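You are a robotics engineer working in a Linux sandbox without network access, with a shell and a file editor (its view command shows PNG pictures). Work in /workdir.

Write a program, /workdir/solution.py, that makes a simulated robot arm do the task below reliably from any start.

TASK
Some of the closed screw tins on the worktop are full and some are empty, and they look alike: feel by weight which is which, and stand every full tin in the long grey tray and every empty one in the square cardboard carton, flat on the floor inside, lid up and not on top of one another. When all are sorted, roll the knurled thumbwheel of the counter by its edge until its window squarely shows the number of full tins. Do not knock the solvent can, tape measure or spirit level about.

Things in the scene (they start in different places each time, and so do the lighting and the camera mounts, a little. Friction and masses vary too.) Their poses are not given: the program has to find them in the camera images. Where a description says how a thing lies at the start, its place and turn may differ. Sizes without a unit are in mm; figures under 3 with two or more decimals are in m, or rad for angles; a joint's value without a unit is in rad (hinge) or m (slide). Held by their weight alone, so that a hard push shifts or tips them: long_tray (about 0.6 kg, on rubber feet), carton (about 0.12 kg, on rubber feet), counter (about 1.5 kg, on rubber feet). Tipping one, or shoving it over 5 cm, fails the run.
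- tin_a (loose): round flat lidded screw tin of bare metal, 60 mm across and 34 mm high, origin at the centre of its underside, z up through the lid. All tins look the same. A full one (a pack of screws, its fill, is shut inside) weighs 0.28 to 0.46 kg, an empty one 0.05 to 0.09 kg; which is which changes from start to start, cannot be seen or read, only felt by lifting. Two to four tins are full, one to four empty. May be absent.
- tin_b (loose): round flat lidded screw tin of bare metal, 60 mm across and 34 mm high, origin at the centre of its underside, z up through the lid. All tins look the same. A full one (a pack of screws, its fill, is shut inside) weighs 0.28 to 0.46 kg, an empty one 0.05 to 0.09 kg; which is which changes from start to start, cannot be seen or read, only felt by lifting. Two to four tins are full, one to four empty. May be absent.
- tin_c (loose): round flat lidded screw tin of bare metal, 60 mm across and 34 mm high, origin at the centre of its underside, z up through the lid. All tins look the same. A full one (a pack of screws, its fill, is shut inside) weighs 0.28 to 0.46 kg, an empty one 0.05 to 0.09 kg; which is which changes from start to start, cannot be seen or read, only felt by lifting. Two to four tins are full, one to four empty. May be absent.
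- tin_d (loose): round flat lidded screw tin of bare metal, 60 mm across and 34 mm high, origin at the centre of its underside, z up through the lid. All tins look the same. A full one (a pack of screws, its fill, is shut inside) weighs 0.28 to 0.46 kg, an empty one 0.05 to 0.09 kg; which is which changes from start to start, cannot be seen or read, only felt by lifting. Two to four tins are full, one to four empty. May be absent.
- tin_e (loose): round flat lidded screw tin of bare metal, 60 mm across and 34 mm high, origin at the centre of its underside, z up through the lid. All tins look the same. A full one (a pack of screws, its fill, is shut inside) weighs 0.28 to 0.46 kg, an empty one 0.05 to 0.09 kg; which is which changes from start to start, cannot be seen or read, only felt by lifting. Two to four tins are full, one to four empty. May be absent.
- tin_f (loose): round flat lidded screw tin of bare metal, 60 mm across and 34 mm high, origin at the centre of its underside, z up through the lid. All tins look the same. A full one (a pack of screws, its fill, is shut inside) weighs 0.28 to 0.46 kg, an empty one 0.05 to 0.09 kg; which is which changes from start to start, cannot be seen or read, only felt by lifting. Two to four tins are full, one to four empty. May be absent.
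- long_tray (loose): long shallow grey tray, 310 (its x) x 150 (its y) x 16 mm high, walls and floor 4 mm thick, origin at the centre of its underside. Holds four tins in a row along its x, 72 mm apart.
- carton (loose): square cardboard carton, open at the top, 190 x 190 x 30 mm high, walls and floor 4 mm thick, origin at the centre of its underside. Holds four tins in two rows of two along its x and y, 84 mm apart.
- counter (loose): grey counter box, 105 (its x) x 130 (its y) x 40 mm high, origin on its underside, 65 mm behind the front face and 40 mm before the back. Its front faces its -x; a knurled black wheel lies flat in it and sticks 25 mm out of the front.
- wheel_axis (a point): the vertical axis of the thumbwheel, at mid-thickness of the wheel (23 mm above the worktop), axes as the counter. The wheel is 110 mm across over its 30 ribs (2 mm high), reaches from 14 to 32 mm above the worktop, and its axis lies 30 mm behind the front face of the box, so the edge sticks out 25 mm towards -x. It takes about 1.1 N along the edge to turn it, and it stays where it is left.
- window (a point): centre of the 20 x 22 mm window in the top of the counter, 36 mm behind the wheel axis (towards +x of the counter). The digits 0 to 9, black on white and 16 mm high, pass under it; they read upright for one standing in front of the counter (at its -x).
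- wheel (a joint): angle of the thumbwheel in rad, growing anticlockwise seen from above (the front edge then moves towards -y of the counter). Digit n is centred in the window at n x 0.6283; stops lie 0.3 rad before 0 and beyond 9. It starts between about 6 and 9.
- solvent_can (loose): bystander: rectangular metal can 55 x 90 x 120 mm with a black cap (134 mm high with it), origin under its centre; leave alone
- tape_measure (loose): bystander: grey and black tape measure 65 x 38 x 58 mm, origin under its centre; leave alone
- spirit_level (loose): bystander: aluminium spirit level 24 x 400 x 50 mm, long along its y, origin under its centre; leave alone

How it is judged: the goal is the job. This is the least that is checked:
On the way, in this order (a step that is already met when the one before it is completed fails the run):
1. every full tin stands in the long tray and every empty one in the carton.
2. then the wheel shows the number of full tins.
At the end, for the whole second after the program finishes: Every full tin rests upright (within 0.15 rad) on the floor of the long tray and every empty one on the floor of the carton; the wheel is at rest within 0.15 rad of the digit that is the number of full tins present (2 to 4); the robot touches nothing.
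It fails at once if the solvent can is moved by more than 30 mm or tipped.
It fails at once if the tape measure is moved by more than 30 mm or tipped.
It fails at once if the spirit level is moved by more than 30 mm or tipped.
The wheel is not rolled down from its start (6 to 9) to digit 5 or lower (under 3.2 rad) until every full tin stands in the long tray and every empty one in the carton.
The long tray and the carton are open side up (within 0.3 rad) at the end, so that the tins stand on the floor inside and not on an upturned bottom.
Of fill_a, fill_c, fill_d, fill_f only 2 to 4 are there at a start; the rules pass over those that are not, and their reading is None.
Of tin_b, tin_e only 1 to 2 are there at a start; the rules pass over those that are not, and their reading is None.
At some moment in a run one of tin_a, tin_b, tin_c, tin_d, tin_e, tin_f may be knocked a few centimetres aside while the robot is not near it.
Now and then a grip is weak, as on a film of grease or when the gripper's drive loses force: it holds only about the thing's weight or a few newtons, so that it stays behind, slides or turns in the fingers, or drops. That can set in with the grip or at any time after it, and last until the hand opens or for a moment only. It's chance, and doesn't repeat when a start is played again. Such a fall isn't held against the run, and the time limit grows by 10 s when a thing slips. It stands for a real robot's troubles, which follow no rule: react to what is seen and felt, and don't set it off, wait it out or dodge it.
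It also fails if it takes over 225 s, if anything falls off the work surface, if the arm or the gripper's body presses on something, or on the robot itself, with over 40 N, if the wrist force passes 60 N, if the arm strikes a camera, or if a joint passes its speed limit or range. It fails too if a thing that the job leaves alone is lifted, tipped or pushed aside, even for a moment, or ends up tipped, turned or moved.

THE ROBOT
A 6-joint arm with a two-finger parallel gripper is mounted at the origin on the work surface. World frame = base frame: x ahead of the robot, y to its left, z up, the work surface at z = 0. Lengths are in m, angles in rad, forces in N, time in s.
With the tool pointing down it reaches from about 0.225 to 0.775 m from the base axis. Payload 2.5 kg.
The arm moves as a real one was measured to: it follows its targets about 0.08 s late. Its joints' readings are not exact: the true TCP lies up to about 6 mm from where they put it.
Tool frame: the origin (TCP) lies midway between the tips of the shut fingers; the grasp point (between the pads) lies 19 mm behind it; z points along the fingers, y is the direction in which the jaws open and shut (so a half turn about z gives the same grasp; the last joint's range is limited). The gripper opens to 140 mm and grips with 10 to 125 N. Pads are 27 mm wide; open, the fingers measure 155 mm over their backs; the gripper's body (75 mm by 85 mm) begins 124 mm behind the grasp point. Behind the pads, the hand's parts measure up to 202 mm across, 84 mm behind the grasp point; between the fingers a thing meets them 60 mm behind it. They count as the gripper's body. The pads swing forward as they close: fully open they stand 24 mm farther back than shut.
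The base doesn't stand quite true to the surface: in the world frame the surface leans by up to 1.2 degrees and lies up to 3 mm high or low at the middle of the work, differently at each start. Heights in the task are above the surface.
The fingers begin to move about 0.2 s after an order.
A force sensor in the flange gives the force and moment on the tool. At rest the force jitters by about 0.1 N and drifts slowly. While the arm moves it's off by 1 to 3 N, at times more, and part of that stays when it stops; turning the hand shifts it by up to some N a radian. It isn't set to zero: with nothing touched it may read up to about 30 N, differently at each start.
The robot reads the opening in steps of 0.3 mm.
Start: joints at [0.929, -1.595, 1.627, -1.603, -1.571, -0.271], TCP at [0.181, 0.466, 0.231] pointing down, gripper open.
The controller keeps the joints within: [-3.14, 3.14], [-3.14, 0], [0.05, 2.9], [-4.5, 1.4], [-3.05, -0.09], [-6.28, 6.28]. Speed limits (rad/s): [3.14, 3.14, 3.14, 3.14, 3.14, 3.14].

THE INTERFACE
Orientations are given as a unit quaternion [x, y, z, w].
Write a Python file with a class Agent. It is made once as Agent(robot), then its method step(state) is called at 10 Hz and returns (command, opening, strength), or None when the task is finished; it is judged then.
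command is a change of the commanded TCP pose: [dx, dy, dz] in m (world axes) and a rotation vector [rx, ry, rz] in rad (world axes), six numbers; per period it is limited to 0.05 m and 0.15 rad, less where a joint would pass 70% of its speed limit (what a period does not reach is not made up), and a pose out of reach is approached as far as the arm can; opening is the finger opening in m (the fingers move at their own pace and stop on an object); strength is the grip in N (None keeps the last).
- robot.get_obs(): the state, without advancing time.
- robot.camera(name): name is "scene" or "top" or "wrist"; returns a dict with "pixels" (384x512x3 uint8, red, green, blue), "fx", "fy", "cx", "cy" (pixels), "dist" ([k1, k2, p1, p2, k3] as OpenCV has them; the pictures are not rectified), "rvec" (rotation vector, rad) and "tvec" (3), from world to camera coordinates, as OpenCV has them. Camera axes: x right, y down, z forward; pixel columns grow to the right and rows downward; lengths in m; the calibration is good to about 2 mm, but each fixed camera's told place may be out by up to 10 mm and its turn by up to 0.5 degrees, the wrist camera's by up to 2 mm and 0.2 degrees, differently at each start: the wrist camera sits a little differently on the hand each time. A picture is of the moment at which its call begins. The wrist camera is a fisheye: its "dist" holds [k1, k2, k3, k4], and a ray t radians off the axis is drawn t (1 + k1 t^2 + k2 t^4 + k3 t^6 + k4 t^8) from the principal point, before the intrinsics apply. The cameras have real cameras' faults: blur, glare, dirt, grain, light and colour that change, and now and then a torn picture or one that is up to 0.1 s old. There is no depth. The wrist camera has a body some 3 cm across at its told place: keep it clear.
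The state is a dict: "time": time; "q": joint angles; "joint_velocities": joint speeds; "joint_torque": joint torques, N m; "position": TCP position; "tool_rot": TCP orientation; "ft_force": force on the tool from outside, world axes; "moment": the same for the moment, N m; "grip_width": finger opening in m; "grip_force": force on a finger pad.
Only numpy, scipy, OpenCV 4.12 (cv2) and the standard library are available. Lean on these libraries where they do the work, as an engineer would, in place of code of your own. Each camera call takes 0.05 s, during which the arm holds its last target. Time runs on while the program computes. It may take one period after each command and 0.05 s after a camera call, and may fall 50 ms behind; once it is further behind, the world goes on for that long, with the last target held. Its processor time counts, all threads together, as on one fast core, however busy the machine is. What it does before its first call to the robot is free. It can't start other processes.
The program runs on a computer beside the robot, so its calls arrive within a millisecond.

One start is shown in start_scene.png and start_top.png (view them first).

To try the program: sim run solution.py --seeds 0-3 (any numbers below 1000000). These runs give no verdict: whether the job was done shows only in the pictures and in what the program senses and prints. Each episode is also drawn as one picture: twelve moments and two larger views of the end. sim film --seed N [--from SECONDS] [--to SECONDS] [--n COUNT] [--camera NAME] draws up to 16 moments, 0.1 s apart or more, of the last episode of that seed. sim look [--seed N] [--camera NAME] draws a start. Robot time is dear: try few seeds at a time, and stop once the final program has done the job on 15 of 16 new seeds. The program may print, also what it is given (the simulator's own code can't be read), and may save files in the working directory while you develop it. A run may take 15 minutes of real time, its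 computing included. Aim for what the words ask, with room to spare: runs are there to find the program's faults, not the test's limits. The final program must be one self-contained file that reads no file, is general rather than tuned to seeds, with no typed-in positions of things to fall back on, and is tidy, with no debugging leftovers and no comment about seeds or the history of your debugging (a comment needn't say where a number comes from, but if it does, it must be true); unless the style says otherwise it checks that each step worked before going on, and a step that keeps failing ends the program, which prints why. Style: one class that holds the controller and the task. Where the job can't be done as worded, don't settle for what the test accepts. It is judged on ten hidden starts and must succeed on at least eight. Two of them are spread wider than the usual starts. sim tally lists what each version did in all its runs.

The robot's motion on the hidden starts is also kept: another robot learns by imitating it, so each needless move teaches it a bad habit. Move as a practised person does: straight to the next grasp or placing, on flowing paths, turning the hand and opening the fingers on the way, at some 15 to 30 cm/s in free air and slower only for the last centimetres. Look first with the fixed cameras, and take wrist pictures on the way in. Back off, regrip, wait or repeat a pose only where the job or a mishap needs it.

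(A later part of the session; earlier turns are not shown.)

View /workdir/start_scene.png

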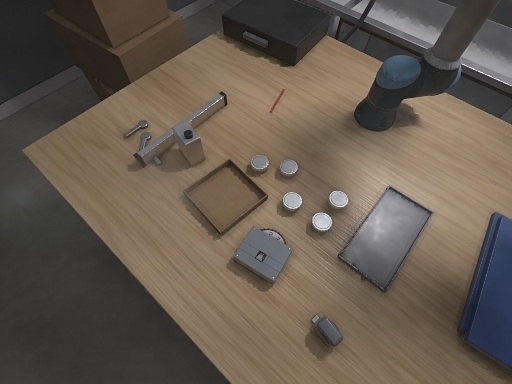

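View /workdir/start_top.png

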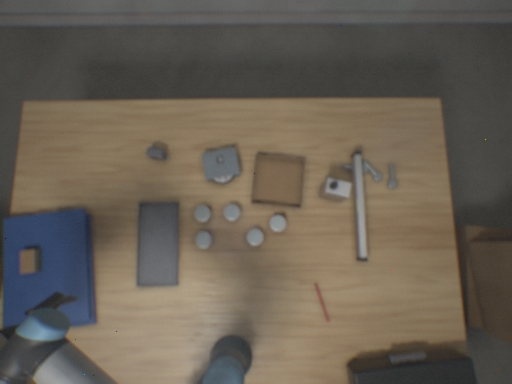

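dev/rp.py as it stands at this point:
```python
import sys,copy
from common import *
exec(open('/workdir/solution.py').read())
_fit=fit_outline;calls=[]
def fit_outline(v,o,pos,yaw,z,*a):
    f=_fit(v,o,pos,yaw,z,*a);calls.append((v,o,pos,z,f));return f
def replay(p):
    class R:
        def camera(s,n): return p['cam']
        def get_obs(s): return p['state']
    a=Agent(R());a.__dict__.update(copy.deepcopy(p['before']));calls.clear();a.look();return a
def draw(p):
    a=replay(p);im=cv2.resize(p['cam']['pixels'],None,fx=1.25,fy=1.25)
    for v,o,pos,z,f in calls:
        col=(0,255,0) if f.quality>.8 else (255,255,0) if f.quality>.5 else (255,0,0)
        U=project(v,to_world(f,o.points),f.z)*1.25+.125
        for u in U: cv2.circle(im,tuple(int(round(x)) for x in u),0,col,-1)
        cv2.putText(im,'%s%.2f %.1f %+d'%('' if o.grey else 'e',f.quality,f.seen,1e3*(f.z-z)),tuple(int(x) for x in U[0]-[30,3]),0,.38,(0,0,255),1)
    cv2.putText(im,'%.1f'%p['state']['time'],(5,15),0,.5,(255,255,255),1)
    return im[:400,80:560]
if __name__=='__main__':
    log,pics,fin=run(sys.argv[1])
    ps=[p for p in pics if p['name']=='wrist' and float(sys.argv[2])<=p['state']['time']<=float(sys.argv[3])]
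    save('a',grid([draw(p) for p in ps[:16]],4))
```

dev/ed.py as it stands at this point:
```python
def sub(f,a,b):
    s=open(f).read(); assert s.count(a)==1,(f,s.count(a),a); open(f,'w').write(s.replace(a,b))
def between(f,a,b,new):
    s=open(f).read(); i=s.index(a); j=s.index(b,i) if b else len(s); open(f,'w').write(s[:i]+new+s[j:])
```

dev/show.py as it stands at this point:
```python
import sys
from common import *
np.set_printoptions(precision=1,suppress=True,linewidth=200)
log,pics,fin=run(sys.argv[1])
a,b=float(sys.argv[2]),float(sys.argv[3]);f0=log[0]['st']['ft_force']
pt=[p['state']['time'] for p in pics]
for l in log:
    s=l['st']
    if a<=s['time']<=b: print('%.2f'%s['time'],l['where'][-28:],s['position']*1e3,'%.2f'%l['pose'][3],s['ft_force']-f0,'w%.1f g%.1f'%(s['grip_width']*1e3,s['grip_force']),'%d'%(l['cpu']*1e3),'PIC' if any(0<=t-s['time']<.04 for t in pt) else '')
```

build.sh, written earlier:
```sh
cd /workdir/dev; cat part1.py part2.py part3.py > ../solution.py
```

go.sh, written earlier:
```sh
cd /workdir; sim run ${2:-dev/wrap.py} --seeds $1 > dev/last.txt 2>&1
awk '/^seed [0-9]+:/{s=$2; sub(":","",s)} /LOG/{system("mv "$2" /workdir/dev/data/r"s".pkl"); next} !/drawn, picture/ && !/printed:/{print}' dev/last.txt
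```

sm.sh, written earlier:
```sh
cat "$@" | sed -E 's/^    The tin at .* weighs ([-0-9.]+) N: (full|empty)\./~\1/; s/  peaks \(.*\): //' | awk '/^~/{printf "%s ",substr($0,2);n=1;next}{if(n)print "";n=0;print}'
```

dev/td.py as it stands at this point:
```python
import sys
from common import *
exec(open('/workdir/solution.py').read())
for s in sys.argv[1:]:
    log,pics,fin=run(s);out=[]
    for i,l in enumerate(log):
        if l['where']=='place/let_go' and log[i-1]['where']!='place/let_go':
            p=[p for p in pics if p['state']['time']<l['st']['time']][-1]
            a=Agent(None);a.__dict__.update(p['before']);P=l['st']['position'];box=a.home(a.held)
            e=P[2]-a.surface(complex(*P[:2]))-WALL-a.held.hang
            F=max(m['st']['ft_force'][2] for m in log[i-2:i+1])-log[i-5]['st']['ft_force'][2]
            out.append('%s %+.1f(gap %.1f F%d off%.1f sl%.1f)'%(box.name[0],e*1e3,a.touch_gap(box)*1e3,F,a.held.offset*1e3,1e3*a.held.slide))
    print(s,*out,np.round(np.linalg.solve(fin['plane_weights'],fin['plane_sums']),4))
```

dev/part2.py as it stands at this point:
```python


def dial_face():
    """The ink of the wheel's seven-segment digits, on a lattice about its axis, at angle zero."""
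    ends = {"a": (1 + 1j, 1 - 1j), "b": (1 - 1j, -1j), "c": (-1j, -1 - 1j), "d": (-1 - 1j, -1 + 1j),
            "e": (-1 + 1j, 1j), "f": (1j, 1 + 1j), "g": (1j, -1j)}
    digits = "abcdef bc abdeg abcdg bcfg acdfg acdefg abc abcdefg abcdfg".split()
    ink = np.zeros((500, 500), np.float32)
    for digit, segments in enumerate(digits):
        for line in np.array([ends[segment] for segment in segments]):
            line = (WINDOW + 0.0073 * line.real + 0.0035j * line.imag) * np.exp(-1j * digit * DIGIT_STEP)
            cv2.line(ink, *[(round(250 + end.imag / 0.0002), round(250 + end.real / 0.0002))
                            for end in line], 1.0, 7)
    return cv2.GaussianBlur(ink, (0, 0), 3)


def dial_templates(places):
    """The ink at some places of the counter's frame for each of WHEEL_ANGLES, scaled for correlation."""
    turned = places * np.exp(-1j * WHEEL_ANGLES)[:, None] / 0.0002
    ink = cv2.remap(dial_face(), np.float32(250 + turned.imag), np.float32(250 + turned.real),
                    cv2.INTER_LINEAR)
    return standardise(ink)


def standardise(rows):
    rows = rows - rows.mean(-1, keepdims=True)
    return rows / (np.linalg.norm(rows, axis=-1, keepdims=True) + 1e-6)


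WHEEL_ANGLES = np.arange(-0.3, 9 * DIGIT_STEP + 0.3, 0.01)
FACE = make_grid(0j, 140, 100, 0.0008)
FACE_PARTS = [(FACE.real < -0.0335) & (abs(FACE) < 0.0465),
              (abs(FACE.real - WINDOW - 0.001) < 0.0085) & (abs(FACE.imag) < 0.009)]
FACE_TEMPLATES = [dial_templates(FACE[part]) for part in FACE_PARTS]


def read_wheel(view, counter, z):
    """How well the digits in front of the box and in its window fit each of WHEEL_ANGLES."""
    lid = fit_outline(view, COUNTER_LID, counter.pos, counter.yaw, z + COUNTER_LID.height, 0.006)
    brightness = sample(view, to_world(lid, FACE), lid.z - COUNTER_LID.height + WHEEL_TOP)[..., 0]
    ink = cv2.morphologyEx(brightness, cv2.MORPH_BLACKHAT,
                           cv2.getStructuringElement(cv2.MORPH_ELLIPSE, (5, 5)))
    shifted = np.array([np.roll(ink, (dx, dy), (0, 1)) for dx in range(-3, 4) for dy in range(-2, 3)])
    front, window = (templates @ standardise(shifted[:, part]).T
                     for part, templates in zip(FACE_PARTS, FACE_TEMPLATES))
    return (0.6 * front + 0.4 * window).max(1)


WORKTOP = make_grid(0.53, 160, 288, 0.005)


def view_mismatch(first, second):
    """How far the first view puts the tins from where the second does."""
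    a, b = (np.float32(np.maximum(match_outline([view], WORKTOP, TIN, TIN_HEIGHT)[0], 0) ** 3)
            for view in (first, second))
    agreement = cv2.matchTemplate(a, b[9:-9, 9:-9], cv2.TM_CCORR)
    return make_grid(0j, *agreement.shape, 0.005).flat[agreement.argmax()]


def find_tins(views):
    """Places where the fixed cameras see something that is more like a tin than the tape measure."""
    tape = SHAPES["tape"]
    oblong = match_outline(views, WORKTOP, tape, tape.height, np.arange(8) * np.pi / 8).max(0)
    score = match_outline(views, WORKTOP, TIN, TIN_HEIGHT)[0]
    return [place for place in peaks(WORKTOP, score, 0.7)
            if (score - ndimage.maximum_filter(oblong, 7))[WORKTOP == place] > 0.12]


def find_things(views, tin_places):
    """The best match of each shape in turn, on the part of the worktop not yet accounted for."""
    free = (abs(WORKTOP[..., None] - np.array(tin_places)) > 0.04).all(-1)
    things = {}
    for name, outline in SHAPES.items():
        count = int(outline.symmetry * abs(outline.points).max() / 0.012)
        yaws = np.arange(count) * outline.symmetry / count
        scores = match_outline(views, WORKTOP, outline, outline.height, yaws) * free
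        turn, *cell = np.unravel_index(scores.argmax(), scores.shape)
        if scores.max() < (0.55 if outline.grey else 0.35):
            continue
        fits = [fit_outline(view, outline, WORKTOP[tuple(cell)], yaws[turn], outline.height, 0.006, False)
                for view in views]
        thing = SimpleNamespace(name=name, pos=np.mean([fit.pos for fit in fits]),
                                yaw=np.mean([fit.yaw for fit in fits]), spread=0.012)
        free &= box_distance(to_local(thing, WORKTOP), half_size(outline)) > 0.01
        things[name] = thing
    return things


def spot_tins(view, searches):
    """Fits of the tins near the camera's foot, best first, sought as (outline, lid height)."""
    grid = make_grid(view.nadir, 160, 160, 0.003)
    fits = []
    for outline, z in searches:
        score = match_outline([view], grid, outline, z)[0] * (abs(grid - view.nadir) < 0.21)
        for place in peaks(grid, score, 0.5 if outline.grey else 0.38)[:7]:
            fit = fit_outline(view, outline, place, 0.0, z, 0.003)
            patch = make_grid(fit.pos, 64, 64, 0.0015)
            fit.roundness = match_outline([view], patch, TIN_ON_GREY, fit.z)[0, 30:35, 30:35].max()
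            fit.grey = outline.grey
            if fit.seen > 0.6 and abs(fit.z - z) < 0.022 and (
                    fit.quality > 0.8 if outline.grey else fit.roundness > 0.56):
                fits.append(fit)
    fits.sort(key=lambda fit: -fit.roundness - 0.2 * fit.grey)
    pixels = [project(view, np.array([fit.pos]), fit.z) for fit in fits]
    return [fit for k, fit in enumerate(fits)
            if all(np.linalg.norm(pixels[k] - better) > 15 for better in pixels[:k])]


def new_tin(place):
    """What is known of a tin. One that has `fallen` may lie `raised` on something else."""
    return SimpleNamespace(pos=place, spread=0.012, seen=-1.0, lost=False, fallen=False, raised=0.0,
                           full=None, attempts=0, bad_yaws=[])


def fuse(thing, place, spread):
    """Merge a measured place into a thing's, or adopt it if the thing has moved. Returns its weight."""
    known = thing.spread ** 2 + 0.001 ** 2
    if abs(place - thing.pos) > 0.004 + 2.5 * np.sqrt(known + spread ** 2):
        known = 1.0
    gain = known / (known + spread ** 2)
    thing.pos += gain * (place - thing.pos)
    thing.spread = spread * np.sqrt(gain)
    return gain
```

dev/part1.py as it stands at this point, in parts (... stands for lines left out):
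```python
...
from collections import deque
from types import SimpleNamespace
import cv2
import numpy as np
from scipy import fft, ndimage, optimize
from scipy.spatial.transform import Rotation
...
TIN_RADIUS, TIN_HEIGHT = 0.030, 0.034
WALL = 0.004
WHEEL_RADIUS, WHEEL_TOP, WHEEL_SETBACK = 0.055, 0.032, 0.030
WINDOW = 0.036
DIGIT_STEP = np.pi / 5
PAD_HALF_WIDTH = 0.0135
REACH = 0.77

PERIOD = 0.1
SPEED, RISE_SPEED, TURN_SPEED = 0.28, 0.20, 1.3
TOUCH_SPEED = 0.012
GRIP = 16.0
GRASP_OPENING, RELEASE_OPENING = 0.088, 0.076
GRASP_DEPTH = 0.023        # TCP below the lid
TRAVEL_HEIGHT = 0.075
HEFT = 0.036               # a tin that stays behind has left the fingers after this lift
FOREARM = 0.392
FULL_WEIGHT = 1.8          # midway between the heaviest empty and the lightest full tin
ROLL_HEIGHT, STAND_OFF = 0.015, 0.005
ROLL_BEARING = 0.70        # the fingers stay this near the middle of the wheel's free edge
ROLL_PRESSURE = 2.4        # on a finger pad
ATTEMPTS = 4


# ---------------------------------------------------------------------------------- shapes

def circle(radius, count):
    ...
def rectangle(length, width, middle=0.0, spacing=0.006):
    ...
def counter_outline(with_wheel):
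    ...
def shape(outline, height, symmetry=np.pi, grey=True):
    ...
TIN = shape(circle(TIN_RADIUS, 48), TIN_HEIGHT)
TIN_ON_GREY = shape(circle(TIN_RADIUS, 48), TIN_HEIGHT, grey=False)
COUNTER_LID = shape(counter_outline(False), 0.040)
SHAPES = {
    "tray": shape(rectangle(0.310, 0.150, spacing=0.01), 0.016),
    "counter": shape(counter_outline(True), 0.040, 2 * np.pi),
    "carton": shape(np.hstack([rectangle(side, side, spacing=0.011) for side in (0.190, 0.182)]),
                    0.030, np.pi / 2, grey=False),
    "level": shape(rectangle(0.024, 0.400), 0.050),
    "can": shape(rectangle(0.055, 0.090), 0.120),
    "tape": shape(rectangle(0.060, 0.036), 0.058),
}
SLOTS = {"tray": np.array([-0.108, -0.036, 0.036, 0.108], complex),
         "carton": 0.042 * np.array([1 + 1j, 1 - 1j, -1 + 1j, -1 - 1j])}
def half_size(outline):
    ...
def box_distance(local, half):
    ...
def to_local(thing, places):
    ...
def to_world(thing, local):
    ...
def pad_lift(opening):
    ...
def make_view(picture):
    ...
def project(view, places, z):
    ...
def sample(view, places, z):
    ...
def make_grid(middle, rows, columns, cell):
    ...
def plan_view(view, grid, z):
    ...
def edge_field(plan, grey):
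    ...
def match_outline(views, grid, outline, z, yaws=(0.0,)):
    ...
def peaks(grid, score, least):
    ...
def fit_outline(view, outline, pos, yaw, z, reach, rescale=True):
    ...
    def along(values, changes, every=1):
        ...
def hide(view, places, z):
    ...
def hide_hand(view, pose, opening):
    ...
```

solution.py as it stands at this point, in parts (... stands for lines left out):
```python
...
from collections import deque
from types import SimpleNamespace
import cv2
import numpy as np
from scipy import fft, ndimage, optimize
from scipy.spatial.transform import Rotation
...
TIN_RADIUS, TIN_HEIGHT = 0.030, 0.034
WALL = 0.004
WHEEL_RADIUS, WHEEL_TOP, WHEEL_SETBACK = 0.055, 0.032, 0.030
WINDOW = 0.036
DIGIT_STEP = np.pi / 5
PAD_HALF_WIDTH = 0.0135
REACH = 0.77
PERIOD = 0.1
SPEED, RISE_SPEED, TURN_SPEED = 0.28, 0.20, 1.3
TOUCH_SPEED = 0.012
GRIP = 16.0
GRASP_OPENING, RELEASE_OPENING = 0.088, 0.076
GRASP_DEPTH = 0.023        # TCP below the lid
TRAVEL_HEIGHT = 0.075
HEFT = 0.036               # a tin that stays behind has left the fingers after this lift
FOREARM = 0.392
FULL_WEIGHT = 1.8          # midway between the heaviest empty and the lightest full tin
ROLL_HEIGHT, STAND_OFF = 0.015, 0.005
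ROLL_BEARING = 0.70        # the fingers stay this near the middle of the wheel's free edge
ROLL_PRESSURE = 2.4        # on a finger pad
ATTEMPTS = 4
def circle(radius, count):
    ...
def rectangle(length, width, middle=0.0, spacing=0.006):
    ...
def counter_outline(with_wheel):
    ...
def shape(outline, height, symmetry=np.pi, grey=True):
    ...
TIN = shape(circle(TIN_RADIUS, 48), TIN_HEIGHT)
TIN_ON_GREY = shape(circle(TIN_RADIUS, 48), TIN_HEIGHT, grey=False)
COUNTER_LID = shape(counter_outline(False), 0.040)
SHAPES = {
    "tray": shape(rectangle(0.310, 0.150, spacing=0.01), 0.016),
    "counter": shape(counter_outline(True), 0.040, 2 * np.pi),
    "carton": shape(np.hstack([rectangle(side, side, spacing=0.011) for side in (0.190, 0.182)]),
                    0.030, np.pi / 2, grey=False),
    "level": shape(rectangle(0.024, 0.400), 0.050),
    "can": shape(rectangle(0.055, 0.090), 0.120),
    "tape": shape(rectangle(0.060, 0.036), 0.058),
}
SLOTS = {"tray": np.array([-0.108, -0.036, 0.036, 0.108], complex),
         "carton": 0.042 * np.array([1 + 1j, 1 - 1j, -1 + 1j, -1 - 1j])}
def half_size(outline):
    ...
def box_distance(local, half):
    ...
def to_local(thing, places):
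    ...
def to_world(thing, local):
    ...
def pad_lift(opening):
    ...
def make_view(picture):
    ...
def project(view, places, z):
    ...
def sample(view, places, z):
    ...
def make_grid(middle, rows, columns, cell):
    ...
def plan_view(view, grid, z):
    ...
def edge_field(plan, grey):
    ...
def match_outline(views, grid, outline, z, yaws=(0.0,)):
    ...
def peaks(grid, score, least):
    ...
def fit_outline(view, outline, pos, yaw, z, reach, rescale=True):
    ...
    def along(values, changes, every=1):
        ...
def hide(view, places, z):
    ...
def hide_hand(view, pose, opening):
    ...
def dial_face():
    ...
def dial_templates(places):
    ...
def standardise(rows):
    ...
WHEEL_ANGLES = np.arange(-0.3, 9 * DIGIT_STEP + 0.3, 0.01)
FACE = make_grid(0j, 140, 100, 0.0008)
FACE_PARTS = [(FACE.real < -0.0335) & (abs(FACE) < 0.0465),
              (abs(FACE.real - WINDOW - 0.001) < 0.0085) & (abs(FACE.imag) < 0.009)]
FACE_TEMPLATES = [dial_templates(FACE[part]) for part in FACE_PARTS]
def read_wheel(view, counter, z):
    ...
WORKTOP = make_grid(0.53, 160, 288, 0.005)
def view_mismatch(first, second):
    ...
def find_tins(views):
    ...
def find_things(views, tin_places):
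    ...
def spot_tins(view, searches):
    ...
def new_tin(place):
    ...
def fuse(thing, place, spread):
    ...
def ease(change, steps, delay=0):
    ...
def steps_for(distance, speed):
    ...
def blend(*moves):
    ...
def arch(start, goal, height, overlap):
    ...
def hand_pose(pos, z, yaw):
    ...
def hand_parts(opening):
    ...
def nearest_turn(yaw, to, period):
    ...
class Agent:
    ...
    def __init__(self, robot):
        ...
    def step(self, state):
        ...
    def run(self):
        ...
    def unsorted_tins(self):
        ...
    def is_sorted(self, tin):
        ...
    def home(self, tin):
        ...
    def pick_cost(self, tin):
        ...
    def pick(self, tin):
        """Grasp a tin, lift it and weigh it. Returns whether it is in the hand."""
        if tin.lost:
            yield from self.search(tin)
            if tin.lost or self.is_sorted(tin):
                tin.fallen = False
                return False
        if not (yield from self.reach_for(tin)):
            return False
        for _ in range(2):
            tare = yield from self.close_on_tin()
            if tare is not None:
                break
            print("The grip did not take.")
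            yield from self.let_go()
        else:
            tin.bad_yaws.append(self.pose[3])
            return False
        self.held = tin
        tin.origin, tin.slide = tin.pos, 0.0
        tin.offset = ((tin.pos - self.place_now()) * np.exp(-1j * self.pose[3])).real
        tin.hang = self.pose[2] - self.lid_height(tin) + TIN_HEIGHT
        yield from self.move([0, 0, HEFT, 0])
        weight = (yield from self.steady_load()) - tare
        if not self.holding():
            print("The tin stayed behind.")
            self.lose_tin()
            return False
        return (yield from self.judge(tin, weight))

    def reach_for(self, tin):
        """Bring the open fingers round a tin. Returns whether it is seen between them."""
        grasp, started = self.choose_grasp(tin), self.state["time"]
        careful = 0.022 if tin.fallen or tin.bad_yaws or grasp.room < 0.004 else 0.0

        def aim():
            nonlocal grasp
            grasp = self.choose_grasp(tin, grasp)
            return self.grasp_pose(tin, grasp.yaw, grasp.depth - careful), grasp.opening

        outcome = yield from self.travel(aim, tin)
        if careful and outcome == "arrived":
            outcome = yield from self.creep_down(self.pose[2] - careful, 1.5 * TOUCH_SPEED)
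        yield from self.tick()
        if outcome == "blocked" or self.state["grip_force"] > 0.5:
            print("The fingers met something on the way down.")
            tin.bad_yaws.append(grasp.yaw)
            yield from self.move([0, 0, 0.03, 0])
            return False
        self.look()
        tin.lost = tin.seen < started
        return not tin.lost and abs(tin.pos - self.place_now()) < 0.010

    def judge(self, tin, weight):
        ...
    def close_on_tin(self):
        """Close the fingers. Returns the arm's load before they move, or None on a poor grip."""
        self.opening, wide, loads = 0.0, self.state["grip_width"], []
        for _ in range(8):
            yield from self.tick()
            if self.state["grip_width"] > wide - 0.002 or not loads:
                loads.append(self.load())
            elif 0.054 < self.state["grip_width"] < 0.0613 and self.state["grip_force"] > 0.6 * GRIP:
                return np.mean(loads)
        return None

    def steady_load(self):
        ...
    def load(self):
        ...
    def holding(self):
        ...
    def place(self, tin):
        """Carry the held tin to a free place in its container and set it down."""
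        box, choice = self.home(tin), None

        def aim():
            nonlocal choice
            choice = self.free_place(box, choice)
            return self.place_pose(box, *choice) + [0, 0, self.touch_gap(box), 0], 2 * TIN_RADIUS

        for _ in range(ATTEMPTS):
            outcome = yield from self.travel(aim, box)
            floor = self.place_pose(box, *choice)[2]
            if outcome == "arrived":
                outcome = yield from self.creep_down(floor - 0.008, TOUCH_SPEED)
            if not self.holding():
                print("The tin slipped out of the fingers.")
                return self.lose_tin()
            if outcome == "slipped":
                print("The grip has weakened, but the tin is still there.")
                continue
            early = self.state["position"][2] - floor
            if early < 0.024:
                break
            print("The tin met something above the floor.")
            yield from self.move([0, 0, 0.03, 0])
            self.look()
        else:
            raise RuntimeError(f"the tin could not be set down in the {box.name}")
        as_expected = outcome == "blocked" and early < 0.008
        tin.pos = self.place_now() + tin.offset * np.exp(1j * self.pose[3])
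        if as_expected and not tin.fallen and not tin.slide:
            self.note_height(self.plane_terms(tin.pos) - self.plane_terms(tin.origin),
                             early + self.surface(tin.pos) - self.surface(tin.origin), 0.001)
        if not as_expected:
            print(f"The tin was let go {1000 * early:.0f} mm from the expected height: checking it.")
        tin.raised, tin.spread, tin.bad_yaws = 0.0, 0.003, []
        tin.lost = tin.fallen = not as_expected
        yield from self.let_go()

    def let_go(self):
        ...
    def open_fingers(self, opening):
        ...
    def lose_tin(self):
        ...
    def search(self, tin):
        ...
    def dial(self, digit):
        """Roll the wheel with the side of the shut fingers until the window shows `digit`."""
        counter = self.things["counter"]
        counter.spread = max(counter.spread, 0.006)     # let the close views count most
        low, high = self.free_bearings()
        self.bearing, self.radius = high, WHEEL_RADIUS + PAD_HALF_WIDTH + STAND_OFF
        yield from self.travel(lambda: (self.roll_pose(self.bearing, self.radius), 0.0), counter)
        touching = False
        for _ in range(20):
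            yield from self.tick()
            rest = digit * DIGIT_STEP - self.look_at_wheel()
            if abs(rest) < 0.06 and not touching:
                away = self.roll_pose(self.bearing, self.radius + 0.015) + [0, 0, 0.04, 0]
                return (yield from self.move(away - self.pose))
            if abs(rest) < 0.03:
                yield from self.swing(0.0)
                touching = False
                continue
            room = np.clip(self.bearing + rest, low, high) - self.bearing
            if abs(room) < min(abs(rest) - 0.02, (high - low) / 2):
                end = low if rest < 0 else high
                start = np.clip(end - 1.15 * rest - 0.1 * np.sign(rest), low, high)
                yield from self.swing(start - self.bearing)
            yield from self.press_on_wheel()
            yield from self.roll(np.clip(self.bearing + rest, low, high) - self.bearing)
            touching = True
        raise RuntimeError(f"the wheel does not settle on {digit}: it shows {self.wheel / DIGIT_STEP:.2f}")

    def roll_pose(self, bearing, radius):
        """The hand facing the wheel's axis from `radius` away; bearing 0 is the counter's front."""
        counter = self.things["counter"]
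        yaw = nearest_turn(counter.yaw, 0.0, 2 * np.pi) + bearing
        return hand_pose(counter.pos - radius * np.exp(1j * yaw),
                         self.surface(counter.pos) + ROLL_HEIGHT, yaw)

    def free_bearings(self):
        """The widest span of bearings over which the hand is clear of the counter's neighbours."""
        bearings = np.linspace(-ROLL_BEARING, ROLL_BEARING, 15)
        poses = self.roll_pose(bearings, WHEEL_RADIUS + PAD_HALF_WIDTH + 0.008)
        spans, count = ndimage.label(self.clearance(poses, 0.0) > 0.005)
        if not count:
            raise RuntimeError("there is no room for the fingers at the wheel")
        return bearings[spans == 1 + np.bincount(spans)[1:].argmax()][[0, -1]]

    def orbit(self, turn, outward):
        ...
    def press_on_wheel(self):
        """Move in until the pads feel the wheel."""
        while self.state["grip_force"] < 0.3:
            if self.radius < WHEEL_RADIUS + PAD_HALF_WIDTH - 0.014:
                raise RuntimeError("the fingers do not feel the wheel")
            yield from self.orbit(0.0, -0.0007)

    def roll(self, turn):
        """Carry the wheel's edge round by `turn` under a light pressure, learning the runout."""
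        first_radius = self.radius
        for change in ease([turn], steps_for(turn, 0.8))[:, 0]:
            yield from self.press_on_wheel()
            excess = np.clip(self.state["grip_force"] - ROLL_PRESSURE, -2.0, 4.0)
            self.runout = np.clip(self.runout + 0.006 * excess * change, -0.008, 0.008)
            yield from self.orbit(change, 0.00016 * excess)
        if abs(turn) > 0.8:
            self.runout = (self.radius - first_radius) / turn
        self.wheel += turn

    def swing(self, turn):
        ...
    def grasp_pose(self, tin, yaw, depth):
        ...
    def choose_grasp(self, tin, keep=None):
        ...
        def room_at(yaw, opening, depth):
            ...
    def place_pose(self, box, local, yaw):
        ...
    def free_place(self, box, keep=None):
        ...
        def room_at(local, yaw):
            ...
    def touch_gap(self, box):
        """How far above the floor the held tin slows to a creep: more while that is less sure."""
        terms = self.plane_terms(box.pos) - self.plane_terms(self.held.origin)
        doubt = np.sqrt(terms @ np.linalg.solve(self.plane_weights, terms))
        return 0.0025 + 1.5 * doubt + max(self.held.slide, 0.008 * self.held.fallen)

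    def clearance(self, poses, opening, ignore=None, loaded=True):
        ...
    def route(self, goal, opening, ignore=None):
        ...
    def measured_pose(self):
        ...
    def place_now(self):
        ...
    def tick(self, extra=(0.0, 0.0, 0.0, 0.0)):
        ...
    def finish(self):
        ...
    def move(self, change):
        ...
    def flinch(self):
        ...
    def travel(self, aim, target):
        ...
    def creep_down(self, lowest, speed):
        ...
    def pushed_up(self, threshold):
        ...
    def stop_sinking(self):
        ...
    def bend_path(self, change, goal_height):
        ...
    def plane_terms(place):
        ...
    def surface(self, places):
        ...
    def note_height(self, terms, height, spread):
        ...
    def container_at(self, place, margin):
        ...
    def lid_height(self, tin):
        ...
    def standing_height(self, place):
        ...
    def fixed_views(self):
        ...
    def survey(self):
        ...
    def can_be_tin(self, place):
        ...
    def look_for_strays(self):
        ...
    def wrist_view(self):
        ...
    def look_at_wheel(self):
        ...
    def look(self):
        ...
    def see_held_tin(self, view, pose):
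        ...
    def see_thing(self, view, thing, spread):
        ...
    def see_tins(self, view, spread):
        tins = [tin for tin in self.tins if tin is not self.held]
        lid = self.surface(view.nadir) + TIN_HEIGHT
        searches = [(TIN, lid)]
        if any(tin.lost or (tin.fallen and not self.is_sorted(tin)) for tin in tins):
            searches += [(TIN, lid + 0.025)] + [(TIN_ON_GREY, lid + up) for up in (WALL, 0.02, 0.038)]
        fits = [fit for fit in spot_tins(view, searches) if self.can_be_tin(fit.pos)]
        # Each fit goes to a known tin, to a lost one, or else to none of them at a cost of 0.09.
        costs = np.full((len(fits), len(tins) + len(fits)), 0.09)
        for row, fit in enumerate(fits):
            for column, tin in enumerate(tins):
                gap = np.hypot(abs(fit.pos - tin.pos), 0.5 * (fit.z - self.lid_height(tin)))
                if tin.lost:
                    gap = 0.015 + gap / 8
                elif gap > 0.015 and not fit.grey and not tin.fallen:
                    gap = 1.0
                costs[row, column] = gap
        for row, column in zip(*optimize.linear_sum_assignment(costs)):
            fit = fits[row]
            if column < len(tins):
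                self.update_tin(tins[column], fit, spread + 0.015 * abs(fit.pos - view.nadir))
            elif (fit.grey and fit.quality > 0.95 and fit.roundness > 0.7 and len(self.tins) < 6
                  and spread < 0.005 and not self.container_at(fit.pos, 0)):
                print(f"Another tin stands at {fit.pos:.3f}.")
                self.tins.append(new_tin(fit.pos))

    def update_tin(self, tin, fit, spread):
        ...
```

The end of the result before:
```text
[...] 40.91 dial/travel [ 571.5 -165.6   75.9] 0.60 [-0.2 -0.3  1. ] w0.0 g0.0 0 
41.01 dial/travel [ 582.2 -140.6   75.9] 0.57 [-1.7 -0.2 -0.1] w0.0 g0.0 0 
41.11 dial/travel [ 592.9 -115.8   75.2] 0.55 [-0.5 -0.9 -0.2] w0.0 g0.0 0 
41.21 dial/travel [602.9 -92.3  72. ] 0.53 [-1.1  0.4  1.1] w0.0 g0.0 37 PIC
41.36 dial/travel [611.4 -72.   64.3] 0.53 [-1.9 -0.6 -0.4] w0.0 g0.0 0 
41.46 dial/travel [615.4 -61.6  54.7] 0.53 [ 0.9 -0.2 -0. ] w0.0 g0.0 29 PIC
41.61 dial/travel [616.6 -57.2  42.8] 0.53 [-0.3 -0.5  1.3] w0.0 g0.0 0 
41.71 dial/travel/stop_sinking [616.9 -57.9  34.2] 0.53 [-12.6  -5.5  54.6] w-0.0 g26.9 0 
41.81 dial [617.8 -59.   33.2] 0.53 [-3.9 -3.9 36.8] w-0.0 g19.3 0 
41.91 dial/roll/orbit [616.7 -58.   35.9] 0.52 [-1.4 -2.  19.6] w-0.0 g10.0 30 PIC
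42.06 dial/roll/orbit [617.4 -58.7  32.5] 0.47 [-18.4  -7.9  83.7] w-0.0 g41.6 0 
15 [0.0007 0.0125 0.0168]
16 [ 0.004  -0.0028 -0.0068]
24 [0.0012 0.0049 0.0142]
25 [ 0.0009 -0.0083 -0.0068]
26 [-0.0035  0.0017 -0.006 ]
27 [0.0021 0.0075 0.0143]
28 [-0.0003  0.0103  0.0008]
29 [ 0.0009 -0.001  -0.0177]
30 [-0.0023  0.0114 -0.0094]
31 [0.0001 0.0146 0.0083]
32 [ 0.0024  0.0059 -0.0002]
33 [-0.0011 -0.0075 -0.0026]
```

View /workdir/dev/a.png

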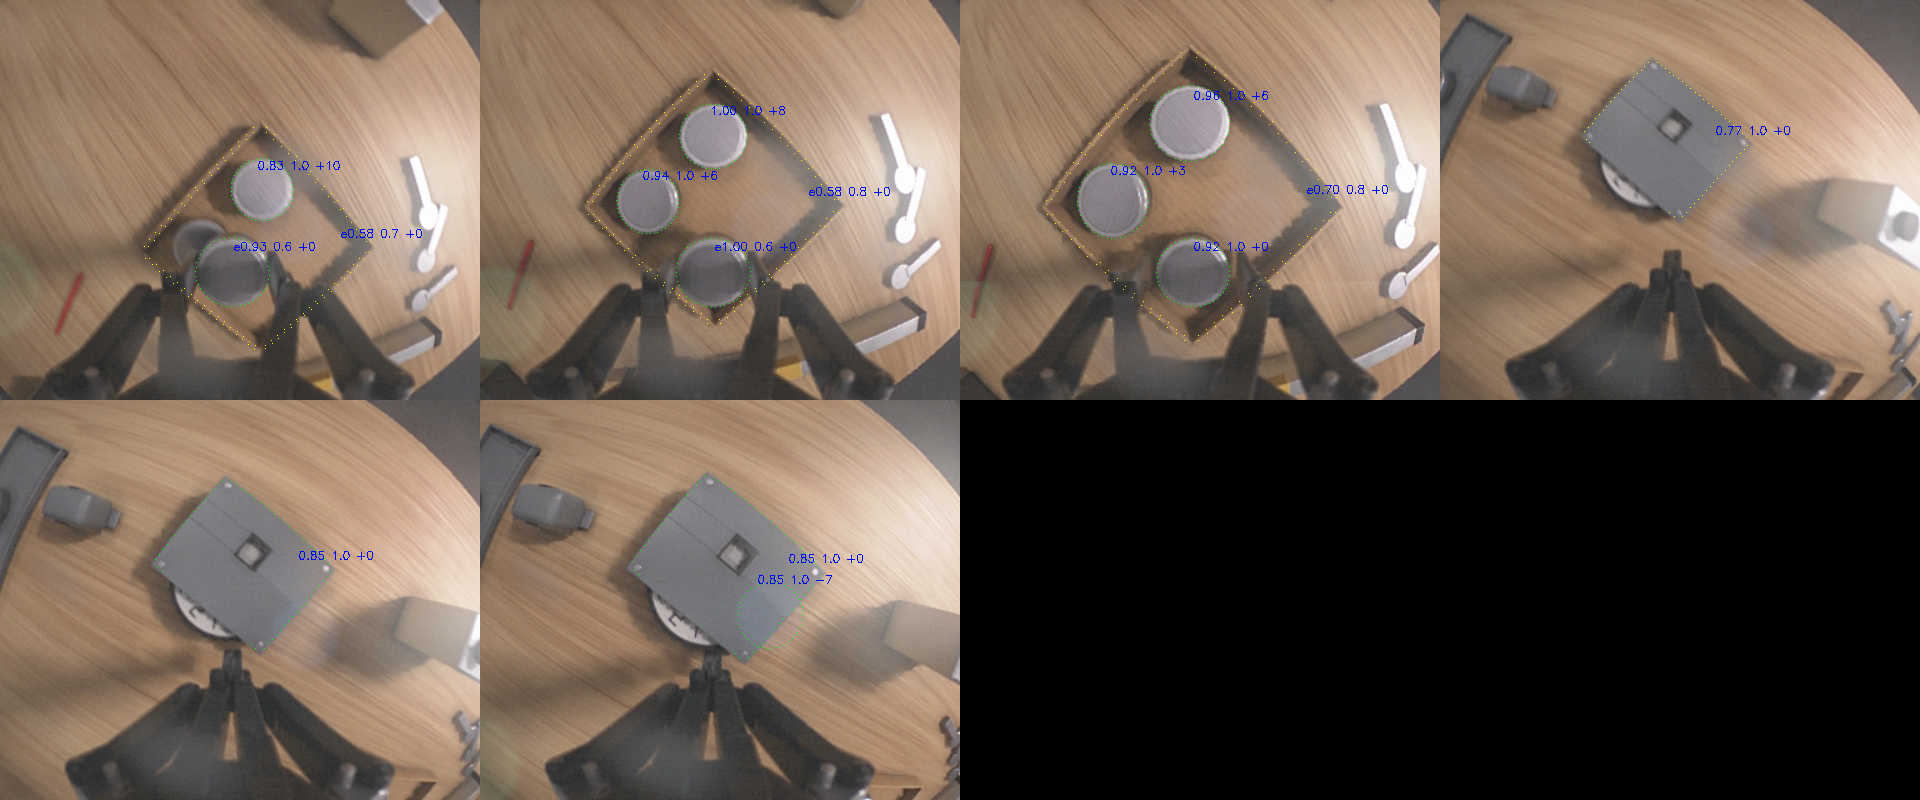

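```bash
cd /workdir/dev; sed -i "s/l\['where'\]=='place\/let_go' and log\[i-1\]\['where'\]!='place\/let_go'/l['where'].startswith('place\/let_go') and not log[i-1]['where'].startswith('place\/let_go')/; s/ off%.1f sl%.1f/ %.0f %.0f/" td.py; python3 td.py 15 16 24 25 26 27 28 29 30 31 32 33; cat > st.py <<'E'
from rp import *
rows=[]
for s in sys.argv[1:]:
    log,pics,fin=run(s);F=Agent(None);F.__dict__.update(fin)
    for k,p in enumerate(pics):
        if p['name']!='wrist': continue
        a=Agent(None);a.__dict__.update(copy.deepcopy(p['before']));a.state=p['state'];v=make_view(p['cam']);hide_hand(v,a.measured_pose(),p['state']['grip_width'])
        if a.held: a.see_held_tin(v,a.measured_pose())
        later=pics[min(k+3,len(pics)-1)]['before']['tins']
        for f in spot_tins(v,[(TIN,a.surface(v.nadir)+.034)]):
            d=min(abs(t.pos-f.pos) for t in a.tins+later)
            c=np.median(sample(v,f.pos+np.array([[.8],[1.2]])*TIN.points,f.z)[...,1],1)
            u=project(v,np.array([f.pos]),f.z)[0]
            rows.append((int(s),p['state']['time'],d,c[0]-c[1],f.quality,f.roundness,f.z-F.standing_height(f.pos),*u,v.altitude-f.z,abs(f.pos-v.nadir),bool(a.container_at(f.pos,0))))
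R=np.array(rows);np.save('rows',R);np.set_printoptions(precision=3,suppress=True,linewidth=200)
t=R[:,2]<.02;print(len(R),'true pct',np.percentile(R[t][:,3:6],[0,1,5,50],axis=0));print(R[~t][:,:9])
for v0 in range(40,260,30):
    print(v0,*['%+5.1f(%3d)'%(1e3*np.median(R[m,6]),m.sum()) if m.sum()>2 else '          ' for u0 in range(76,436,40) for m in [t&(R[:,7]>=u0)&(R[:,7]<u0+40)&(R[:,8]>=v0)&(R[:,8]<v0+30)&(R[:,11]==0)]])
E
python3 st.py 15 16 24 25 26 27 28 29 30 31 32 33
```

```text
15 c -8.2(gap 10.9 F2 -1 0) c -1.4(gap 5.2 F17 0 0) c -0.3(gap 5.0 F4 1 0) t +3.5(gap 4.7 F13 -0 0) t +0.5(gap 3.5 F6 2 0) t -0.7(gap 3.4 F8 -1 0) [0.0007 0.0125 0.0168]
16 c +1.5(gap 9.7 F19 -1 0) t +0.3(gap 4.4 F6 1 0) t +0.4(gap 3.1 F10 -0 0) t +0.3(gap 3.6 F5 -1 0) c +1.1(gap 4.6 F18 -1 0) t -0.6(gap 4.0 F18 0 0) [ 0.004  -0.0028 -0.0068]
24 t +1.5(gap 14.5 F14 -0 0) t +2.9(gap 17.7 F8 -0 0) t +2.3(gap 9.9 F10 1 0) c +0.9(gap 13.7 F16 -0 10) c +2.2(gap 3.3 F10 -0 0) t +1.5(gap 4.8 F21 0 0) [0.0012 0.0049 0.0142]
25 t +1.0(gap 6.5 F7 0 0) c +7.1(gap 7.0 F5 0 0) t +3.6(gap 6.4 F8 -0 0) c +1.8(gap 3.5 F6 1 0) c +0.6(gap 13.1 F3 1 10) c +0.8(gap 3.2 F12 1 0) [ 0.0009 -0.0083 -0.0068]
26 c +1.3(gap 13.3 F9 -1 0) c +0.5(gap 3.1 F6 0 0) c -1.1(gap 4.4 F12 0 0) t +1.0(gap 4.7 F12 -0 0) t +0.8(gap 3.1 F12 -1 0) t +0.7(gap 3.4 F10 -1 0) [-0.0035  0.0017 -0.006 ]
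27 c -7.0(gap 11.5 F1 -2 0) t +7.1(gap 9.0 F6 -1 0) t +3.6(gap 3.5 F15 -1 0) c +1.5(gap 5.0 F15 -0 0) c +0.5(gap 4.5 F7 -0 0) t -0.8(gap 3.4 F9 -1 0) [0.0021 0.0075 0.0143]
28 t +0.5(gap 7.0 F8 -3 0) t +1.3(gap 3.8 F9 -2 0) t -0.8(gap 5.1 F15 -2 0) c +2.3(gap 4.5 F15 -0 0) c +1.2(gap 3.2 F13 1 0) c +0.3(gap 3.3 F14 -1 0) [-0.0003  0.0103  0.0008]
29 t -2.6(gap 5.8 F15 -1 0) t -0.8(gap 5.3 F10 -1 0) c +1.2(gap 3.8 F14 -1 0) c +0.6(gap 3.3 F10 -1 0) t +2.3(gap 12.5 F6 0 7) [ 0.0009 -0.001  -0.0177]
30 t +0.1(gap 5.2 F12 -0 0) c +1.4(gap 6.3 F13 -1 0) t +0.2(gap 4.8 F22 0 0) t +0.4(gap 3.8 F18 0 0) c +0.4(gap 4.4 F8 -1 0) [-0.0023  0.0114 -0.0094]
31 c -5.3(gap 11.9 F26 -1 0) t +0.5(gap 4.6 F8 0 0) c +0.0(gap 5.0 F11 -2 0) t +0.6(gap 3.6 F6 -1 0) c +1.1(gap 3.1 F17 0 0) [0.0001 0.0146 0.0083]
32 c -0.2(gap 12.0 F10 -2 0) t +0.8(gap 4.9 F10 0 0) c +0.3(gap 3.9 F14 -1 0) t +0.3(gap 3.3 F10 -0 0) t +0.4(gap 4.6 F7 0 0) [ 0.0024  0.0059 -0.0002]
33 c +0.5(gap 9.5 F16 0 0) t +0.7(gap 4.7 F9 1 0) t +2.3(gap 3.3 F11 -0 0) t +0.4(gap 11.7 F7 -0 0) t -0.3(gap 4.0 F6 -1 0) [-0.0011 -0.0075 -0.0026]
639 true pct [[0.059 0.812 0.33 ]
 [0.181 0.828 0.482]
 [0.226 0.896 0.588]
 [0.445 1.    0.887]]
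[[ 26.     25.65    0.082   0.135   0.958   0.345   0.017 304.363 168.454]
 [ 28.     24.258   0.086   0.107   0.917   0.204   0.011 248.088 144.747]
 [ 28.     24.608   0.066   0.115   0.979   0.493  -0.006 243.945 143.94 ]
 [ 28.     24.758   0.067   0.109   1.      0.467  -0.017 242.967 143.793]
 [ 28.     27.308   0.085   0.099   0.979   0.3     0.014 247.835 144.107]
 [ 28.     27.558   0.068   0.091   0.958   0.315  -0.005 248.264 143.656]
 [ 28.     29.058   0.073   0.102   0.958   0.269  -0.002 247.789 143.917]
 [ 28.     41.908   0.329   0.051   0.854   0.21   -0.007 296.551 172.131]
 [ 31.     20.875   0.087   0.185   0.854   0.108  -0.013 277.176 144.758]
 [ 31.     38.425   0.445   0.094   0.875   0.129  -0.005 404.812  87.268]]
40             -1.9(  4)                                   +0.9(  3)  +2.9(  3)                      
70             +2.0(  7)  +1.6(  3)  +8.8(  3)  +7.9(  3)  +2.1(  5)             +0.5(  4)           
100  -2.5(  3) +13.1(  3)  +1.6(  9)  +1.5( 12)  +3.4(  4)  +1.7(  4)  +5.0(  7)  +0.6( 12)           
130  -4.3(  3)  +0.8(  4)  +3.6( 11)                        +2.0(  8)  +2.9( 11)  +1.0(  7)  +1.4(  3)
160  +4.3(  4)  -1.8(  8)  +7.4(  3)             +3.1( 14)  +3.6(  3)  +1.6(  7)  +0.6(  8)  -1.9(  5)
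190             +0.0( 10)             +2.1( 12)  -1.2(141)  +3.2( 18)  -2.4(  6)  -3.6( 11)  -2.3(  3)
220             -2.0(  4)                        +0.7( 17)                        -1.2( 11)           
250
```

```bash
cd /workdir/dev; python3 - <<'E'
from ed import *
P='part3.py'
sub('part2.py','''            fit.grey = outline.grey
            if fit.seen > 0.6 and abs(fit.z - z) < 0.022 and (
                    fit.quality > 0.8 if outline.grey else fit.roundness > 0.56):
                fits.append(fit)
''','''            fit.grey = outline.grey
            # Lens flares are round and pale too, but much fainter than a lid.
            inside, outside = np.median(sample(view, fit.pos + np.outer([0.8, 1.2], TIN.points), fit.z)[..., 1], 1)
            convincing = (fit.quality > 0.8 and fit.roundness + inside - outside > 0.7 if fit.grey
                          else fit.roundness > 0.56)
            if convincing and fit.seen > 0.6 and abs(fit.z - z) < 0.022:
                fits.append(fit)
''')
sub(P,'''        low, high = self.free_bearings()
        self.bearing, self.radius = high, WHEEL_RADIUS + PAD_HALF_WIDTH + STAND_OFF
        yield from self.travel(lambda: (self.roll_pose(self.bearing, self.radius), 0.0), counter)
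        touching = False
''','''        low, high = self.free_bearings()
        self.bearing, self.radius = high, TOUCH_RADIUS + APPROACH_GAP
        outcome = yield from self.travel(lambda: (self.roll_pose(self.bearing, self.radius), 0.0), counter)
        if outcome != "arrived":
            raise RuntimeError("the fingers met something on the way down to the wheel")
        self.look()
        self.radius = TOUCH_RADIUS + STAND_OFF
        yield from self.move(self.roll_pose(self.bearing, self.radius) - self.pose)
        touching = False
''')
sub(P,'''            yield from self.tick()
            rest = digit''','''            rest = digit''')
sub(P,'''        if abs(turn) > 0.8:
            self.runout = (self.radius - first_radius) / turn
        self.wheel += turn
''','''        if abs(turn) > 0.8:
            self.runout = (self.radius - first_radius) / turn
        self.wheel += turn
        yield from self.tick()
''')
sub(P,'''        counter = self.things["counter"]
        counter.spread = max(counter.spread, 0.006)     # let the close views count most
''','''        counter = self.things["counter"]
        counter.spread = max(counter.spread, 0.006)     # let the close views to come count most
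''')
sub(P,'''        poses = self.roll_pose(bearings, WHEEL_RADIUS + PAD_HALF_WIDTH + 0.008)
        spans, count = ndimage.label(self.clearance(poses, 0.0) > 0.005)
''','''        poses = self.roll_pose(bearings, TOUCH_RADIUS + APPROACH_GAP)
        spans, count = ndimage.label(self.clearance(poses, 0.0) > 0.007)
''')
sub(P,"self.radius < WHEEL_RADIUS + PAD_HALF_WIDTH - 0.014","self.radius < TOUCH_RADIUS - 0.014")
sub('part1.py',"ROLL_HEIGHT, STAND_OFF = 0.015, 0.005\n","ROLL_HEIGHT = 0.015\nTOUCH_RADIUS = WHEEL_RADIUS + PAD_HALF_WIDTH\nAPPROACH_GAP, STAND_OFF = 0.016, 0.005\n")
sub(P,"self.creep_down(floor - 0.008,","self.creep_down(floor - 0.016,")
sub(P,'outcome == "blocked" and early < 0.008','outcome == "blocked" and -0.011 < early < 0.009')
sub(P,"0.0025 + 1.5 * doubt","0.003 + 1.3 * doubt")
sub('part1.py',"TOUCH_SPEED = 0.012","TOUCH_SPEED = 0.013")
sub(P,'''        if tin.lost:
            yield from self.search(tin)
''','''        if tin.lost:
            yield from self.search(tin)
            tin.fallen &= bool(tin.raised or abs(tin.pos - tin.origin) > 0.010)
''')
sub('part2.py',"SimpleNamespace(pos=place, spread=0.012,","SimpleNamespace(pos=place, origin=place, spread=0.012,")
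E
sh build.sh; python3 rp.py 28 37 43; python3 show.py 24 3 8.5 | cut -c1-110; sh go.sh 28 > o1.txt;  sh go.sh 34-44 > o2.txt; sh sm.sh o1.txt o2.txt
```

```text
3.09 pick/reach_for [540.9 218.3  15.1] 0.80 [ 0.3  1.3 -0.8] w88.1 g0.0 0 
3.19 pick/close_on_tin [540.9 218.3  13.1] 0.80 [-1.3  0.7 -0.2] w88.1 g0.0 72 PIC
3.34 pick/close_on_tin [541.  218.4  13. ] 0.80 [-0.8  1.1  0.3] w88.1 g0.0 0 
3.44 pick/close_on_tin [541.1 218.4  13. ] 0.80 [-0.8  0.9 -0.1] w88.1 g0.0 0 
3.54 pick/close_on_tin [541.1 218.3  13.1] 0.80 [-0.2  0.2  0.9] w65.6 g0.2 0 
3.64 pick/move/finish [541.3 218.4  13.3] 0.80 [-1.7  0.5  2.9] w58.7 g16.1 0 
3.74 pick/move/finish [540.8 218.3  14.5] 0.80 [-1.1  1.  -2.1] w58.7 g16.4 0 
3.84 pick/move/finish [540.7 218.2  21.6] 0.80 [-0.   1.8 -2.1] w58.7 g14.6 0 
3.94 pick/move/finish [540.9 218.4  34. ] 0.80 [-0.8  1.9 -1.6] w58.7 g12.2 0 
4.04 pick/steady_load [541.4 218.4  44.7] 0.80 [ 0.   0.6 -0. ] w35.3 g0.0 0 
4.14 pick/steady_load [541.3 218.4  48.9] 0.80 [-1.8  0.6  0.2] w0.8 g0.0 96 PIC
4.29 pick/steady_load [541.1 218.4  49.1] 0.80 [-1.2  0.3 -0.3] w0.0 g0.0 0 
4.39 pick/steady_load [541.1 218.3  49.1] 0.80 [-1.2  0.1 -0.2] w0.0 g0.0 0 
4.49 pick/search/open_fingers [541.1 218.3  49.1] 0.80 [-1.4  0.4 -0.1] w0.0 g0.0 43 
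4.59 pick/search/open_fingers [541.1 218.4  49. ] 0.80 [-1.1  0.1 -0.2] w0.0 g0.0 0 
4.69 pick/search/open_fingers [541.1 218.3  49.1] 0.80 [-1.1  0.2  0. ] w0.0 g0.0 0 
4.79 pick/search/open_fingers [541.1 218.3  49. ] 0.80 [-1.4  0.2 -0.1] w22.2 g0.0 0 
4.89 pick/search/open_fingers [541.1 218.4  49.1] 0.80 [-1.1  0.3 -0.1] w47.3 g0.0 0 
4.99 pick/search/open_fingers [541.1 218.3  49. ] 0.80 [-1.1  0.1  0.2] w72.3 g0.0 0 
5.09 pick/reach_for/travel [541.1 218.4  49.1] 0.77 [-1.1  0.2 -0.1] w87.8 g0.0 292 PIC
5.29 pick/reach_for/travel [541.  218.5  49. ] 0.70 [-0.5  0.6  0.3] w88.1 g0.0 0 
5.39 pick/reach_for/travel [540.6 218.6  49. ] 0.63 [ 0.2  0.2 -0.7] w88.1 g0.0 0 
5.49 pick/reach_for/travel [540.1 219.1  49.1] 0.60 [-0.6  1.7 -0.9] w88.1 g0.0 0 
5.59 pick/reach_for/travel [539.7 219.5  48.1] 0.60 [0.  1.3 0.2] w88.1 g0.0 0 
5.69 pick/reach_for/travel [539.5 219.6  43.9] 0.60 [0.3 1.7 0.4] w88.1 g0.0 0 
5.79 pick/reach_for/creep_down [539.4 219.6  38.4] 0.60 [ 0.1  1.2 -0.5] w88.1 g0.0 0 
5.89 pick/reach_for/creep_down [539.3 219.6  35.2] 0.60 [-0.3  2.1  0. ] w88.1 g0.0 0 
5.99 pick/reach_for/creep_down [539.4 219.6  33.3] 0.60 [-0.4 -0.   0. ] w88.1 g0.0 0 
6.09 pick/reach_for/creep_down [539.4 219.6  31.5] 0.60 [-0.5  0.6  0.6] w88.1 g0.0 0 
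6.19 pick/reach_for/creep_down [539.4 219.6  29.7] 0.60 [-0.3  0.3 -0. ] w88.1 g0.0 0 
6.29 pick/reach_for/creep_down [539.4 219.6  28. ] 0.60 [-0.2  0.1  0.4] w88.1 g0.0 0 
6.39 pick/reach_for/creep_down [539.4 219.6  26.2] 0.60 [-0.2  0.9  0.2] w88.1 g0.0 0 
6.49 pick/reach_for/creep_down [539.4 219.6  24.4] 0.60 [-0.6  1.   0.5] w88.1 g0.0 0 
6.59 pick/reach_for/creep_down [539.4 219.6  22.6] 0.60 [-0.1  1.1 -0. ] w88.1 g0.0 0 
6.69 pick/reach_for/creep_down [539.4 219.6  20.8] 0.60 [0.1 1.  0.2] w88.1 g0.0 0 
6.79 pick/reach_for/creep_down [539.4 219.6  19. ] 0.60 [-0.5  0.6 -0.5] w88.1 g0.0 0 
6.89 pick/reach_for/creep_down [539.4 219.6  17.2] 0.60 [ 0.4 -0.1 -0.4] w88.1 g0.0 0 
6.99 pick/reach_for [539.4 219.6  15.4] 0.60 [-0.3  0.8  0.3] w88.1 g0.0 0 
7.09 pick/close_on_tin [539.3 219.6  14.1] 0.60 [0.2 1.2 0.3] w88.1 g0.0 132 PIC
7.24 pick/close_on_tin [539.4 219.6  14. ] 0.60 [0.2 1.1 0.2] w88.1 g0.0 0 
7.34 pick/close_on_tin [539.4 219.6  14. ] 0.60 [0.1 1.  0.2] w88.1 g0.0 0 
7.44 pick/close_on_tin [539.4 219.6  14. ] 0.60 [0.1 1.2 0.2] w65.6 g0.0 0 
7.54 pick/move/finish [539.6 219.6  14.3] 0.60 [-0.2  0.2  3. ] w59.8 g16.2 0 
7.64 pick/move/finish [539.1 219.5  15.4] 0.60 [-0.6  0.9 -4.5] w59.8 g16.6 0 
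7.74 pick/move/finish [538.8 219.5  22.4] 0.60 [-0.9  2.  -6.1] w59.8 g16.6 0 
7.84 pick/move/finish [539.1 219.6  34.8] 0.60 [-0.4  0.9 -4.8] w59.8 g16.6 0 
7.94 pick/steady_load [539.5 219.6  45.4] 0.60 [-0.1  1.1 -1.3] w59.8 g16.6 0 
8.04 pick/steady_load [539.4 219.6  49.6] 0.60 [-0.   0.5 -1.9] w59.8 g16.6 64 PIC
8.19 pick/steady_load [539.2 219.6  49.8] 0.60 [-0.2  0.8 -3.4] w59.8 g16.6 0 
8.29 pick/steady_load [539.2 219.6  49.7] 0.60 [-0.3  1.1 -3.4] w59.8 g16.6 0 
8.39 place/travel [539.1 219.6  49.7] 0.60 [-0.3  1.  -3.4] w59.8 g16.6 5 
8.49 place/travel [539.  219.5  50.9] 0.60 [-0.6  1.5 -4.3] w59.8 g16.6 0 
seed 28: ran (50.08 s, 0.33 s of it while the program computed)
{'wrist_N': 15.11, 'joint_speed': 0.47}
2.94 3.82 4.12 0.80 0.69 1.01 
    Sorted 6 tins, 3 of them full; the counter shows 2.99.
1 run
seed 34: ran (57.03 s, 0.42 s of it while the program computed)
{'wrist_N': 23.17, 'joint_speed': 0.43}
0.72 0.54 3.79 4.14 
    The tin stayed behind.
3.44 0.53 
    Sorted 6 tins, 3 of them full; the counter shows 3.01.
seed 35: ran (49.38 s, 0.38 s of it while the program computed)
{'wrist_N': 11.23, 'joint_speed': 0.36}
0.47 3.20 3.53 2.93 3.46 
    Sorted 5 tins, 4 of them full; the counter shows 4.03.
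seed 36: ran (54.58 s, 0.42 s of it while the program computed)
{'wrist_N': 16.7, 'joint_speed': 0.45}
0.42 0.64 3.21 0.48 3.71 3.02 
    Sorted 6 tins, 3 of them full; the counter shows 3.01.
seed 37: ran (50.93 s, 0.53 s of it while the program computed)
{'wrist_N': 16.4, 'joint_speed': 0.45}
0.47 0.72 3.15 3.56 0.79 
    Sorted 5 tins, 2 of them full; the counter shows 2.01.
seed 38: ran (46.0 s, 0.2 s of it while the program computed)
{'wrist_N': 22.76, 'joint_speed': 0.45}
0.79 0.81 0.79 3.40 3.24 
    Sorted 5 tins, 2 of them full; the counter shows 1.99.
seed 39: ran (57.69 s, 0.34 s of it while the program computed)
{'wrist_N': 16.62, 'joint_speed': 0.5}
0.81 4.05 3.90 0.90 0.76 0.64 
    Sorted 6 tins, 2 of them full; the counter shows 2.02.
seed 40: ran (49.48 s, 0.33 s of it while the program computed)
{'wrist_N': 23.34, 'joint_speed': 0.45}
0.46 0.55 4.07 3.56 3.99 
    Sorted 5 tins, 3 of them full; the counter shows 2.99.
seed 41: ran (49.26 s, 0.46 s of it while the program computed)
{'wrist_N': 18.16, 'joint_speed': 0.46}
0.74 0.89 4.38 3.59 0.91 
    Sorted 5 tins, 2 of them full; the counter shows 1.99.
seed 42: ran (46.88 s, 0.43 s of it while the program computed)
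{'wrist_N': 31.83, 'joint_speed': 0.49}
3.42 2.99 0.50 3.11 3.06 
    Sorted 5 tins, 4 of them full; the counter shows 4.03.
seed 43: ran (55.61 s, 0.36 s of it while the program computed)
{'wrist_N': 23.23, 'joint_speed': 0.45}
1.07 0.79 4.25 3.41 3.73 1.03 
    Sorted 6 tins, 3 of them full; the counter shows 2.99.
seed 44: ran (49.95 s, 0.2 s of it while the program computed)
{'wrist_N': 18.1, 'joint_speed': 0.42}
3.76 0.79 3.03 3.30 3.68 
    Sorted 5 tins, 4 of them full; the counter shows 4.03.
11 run
```

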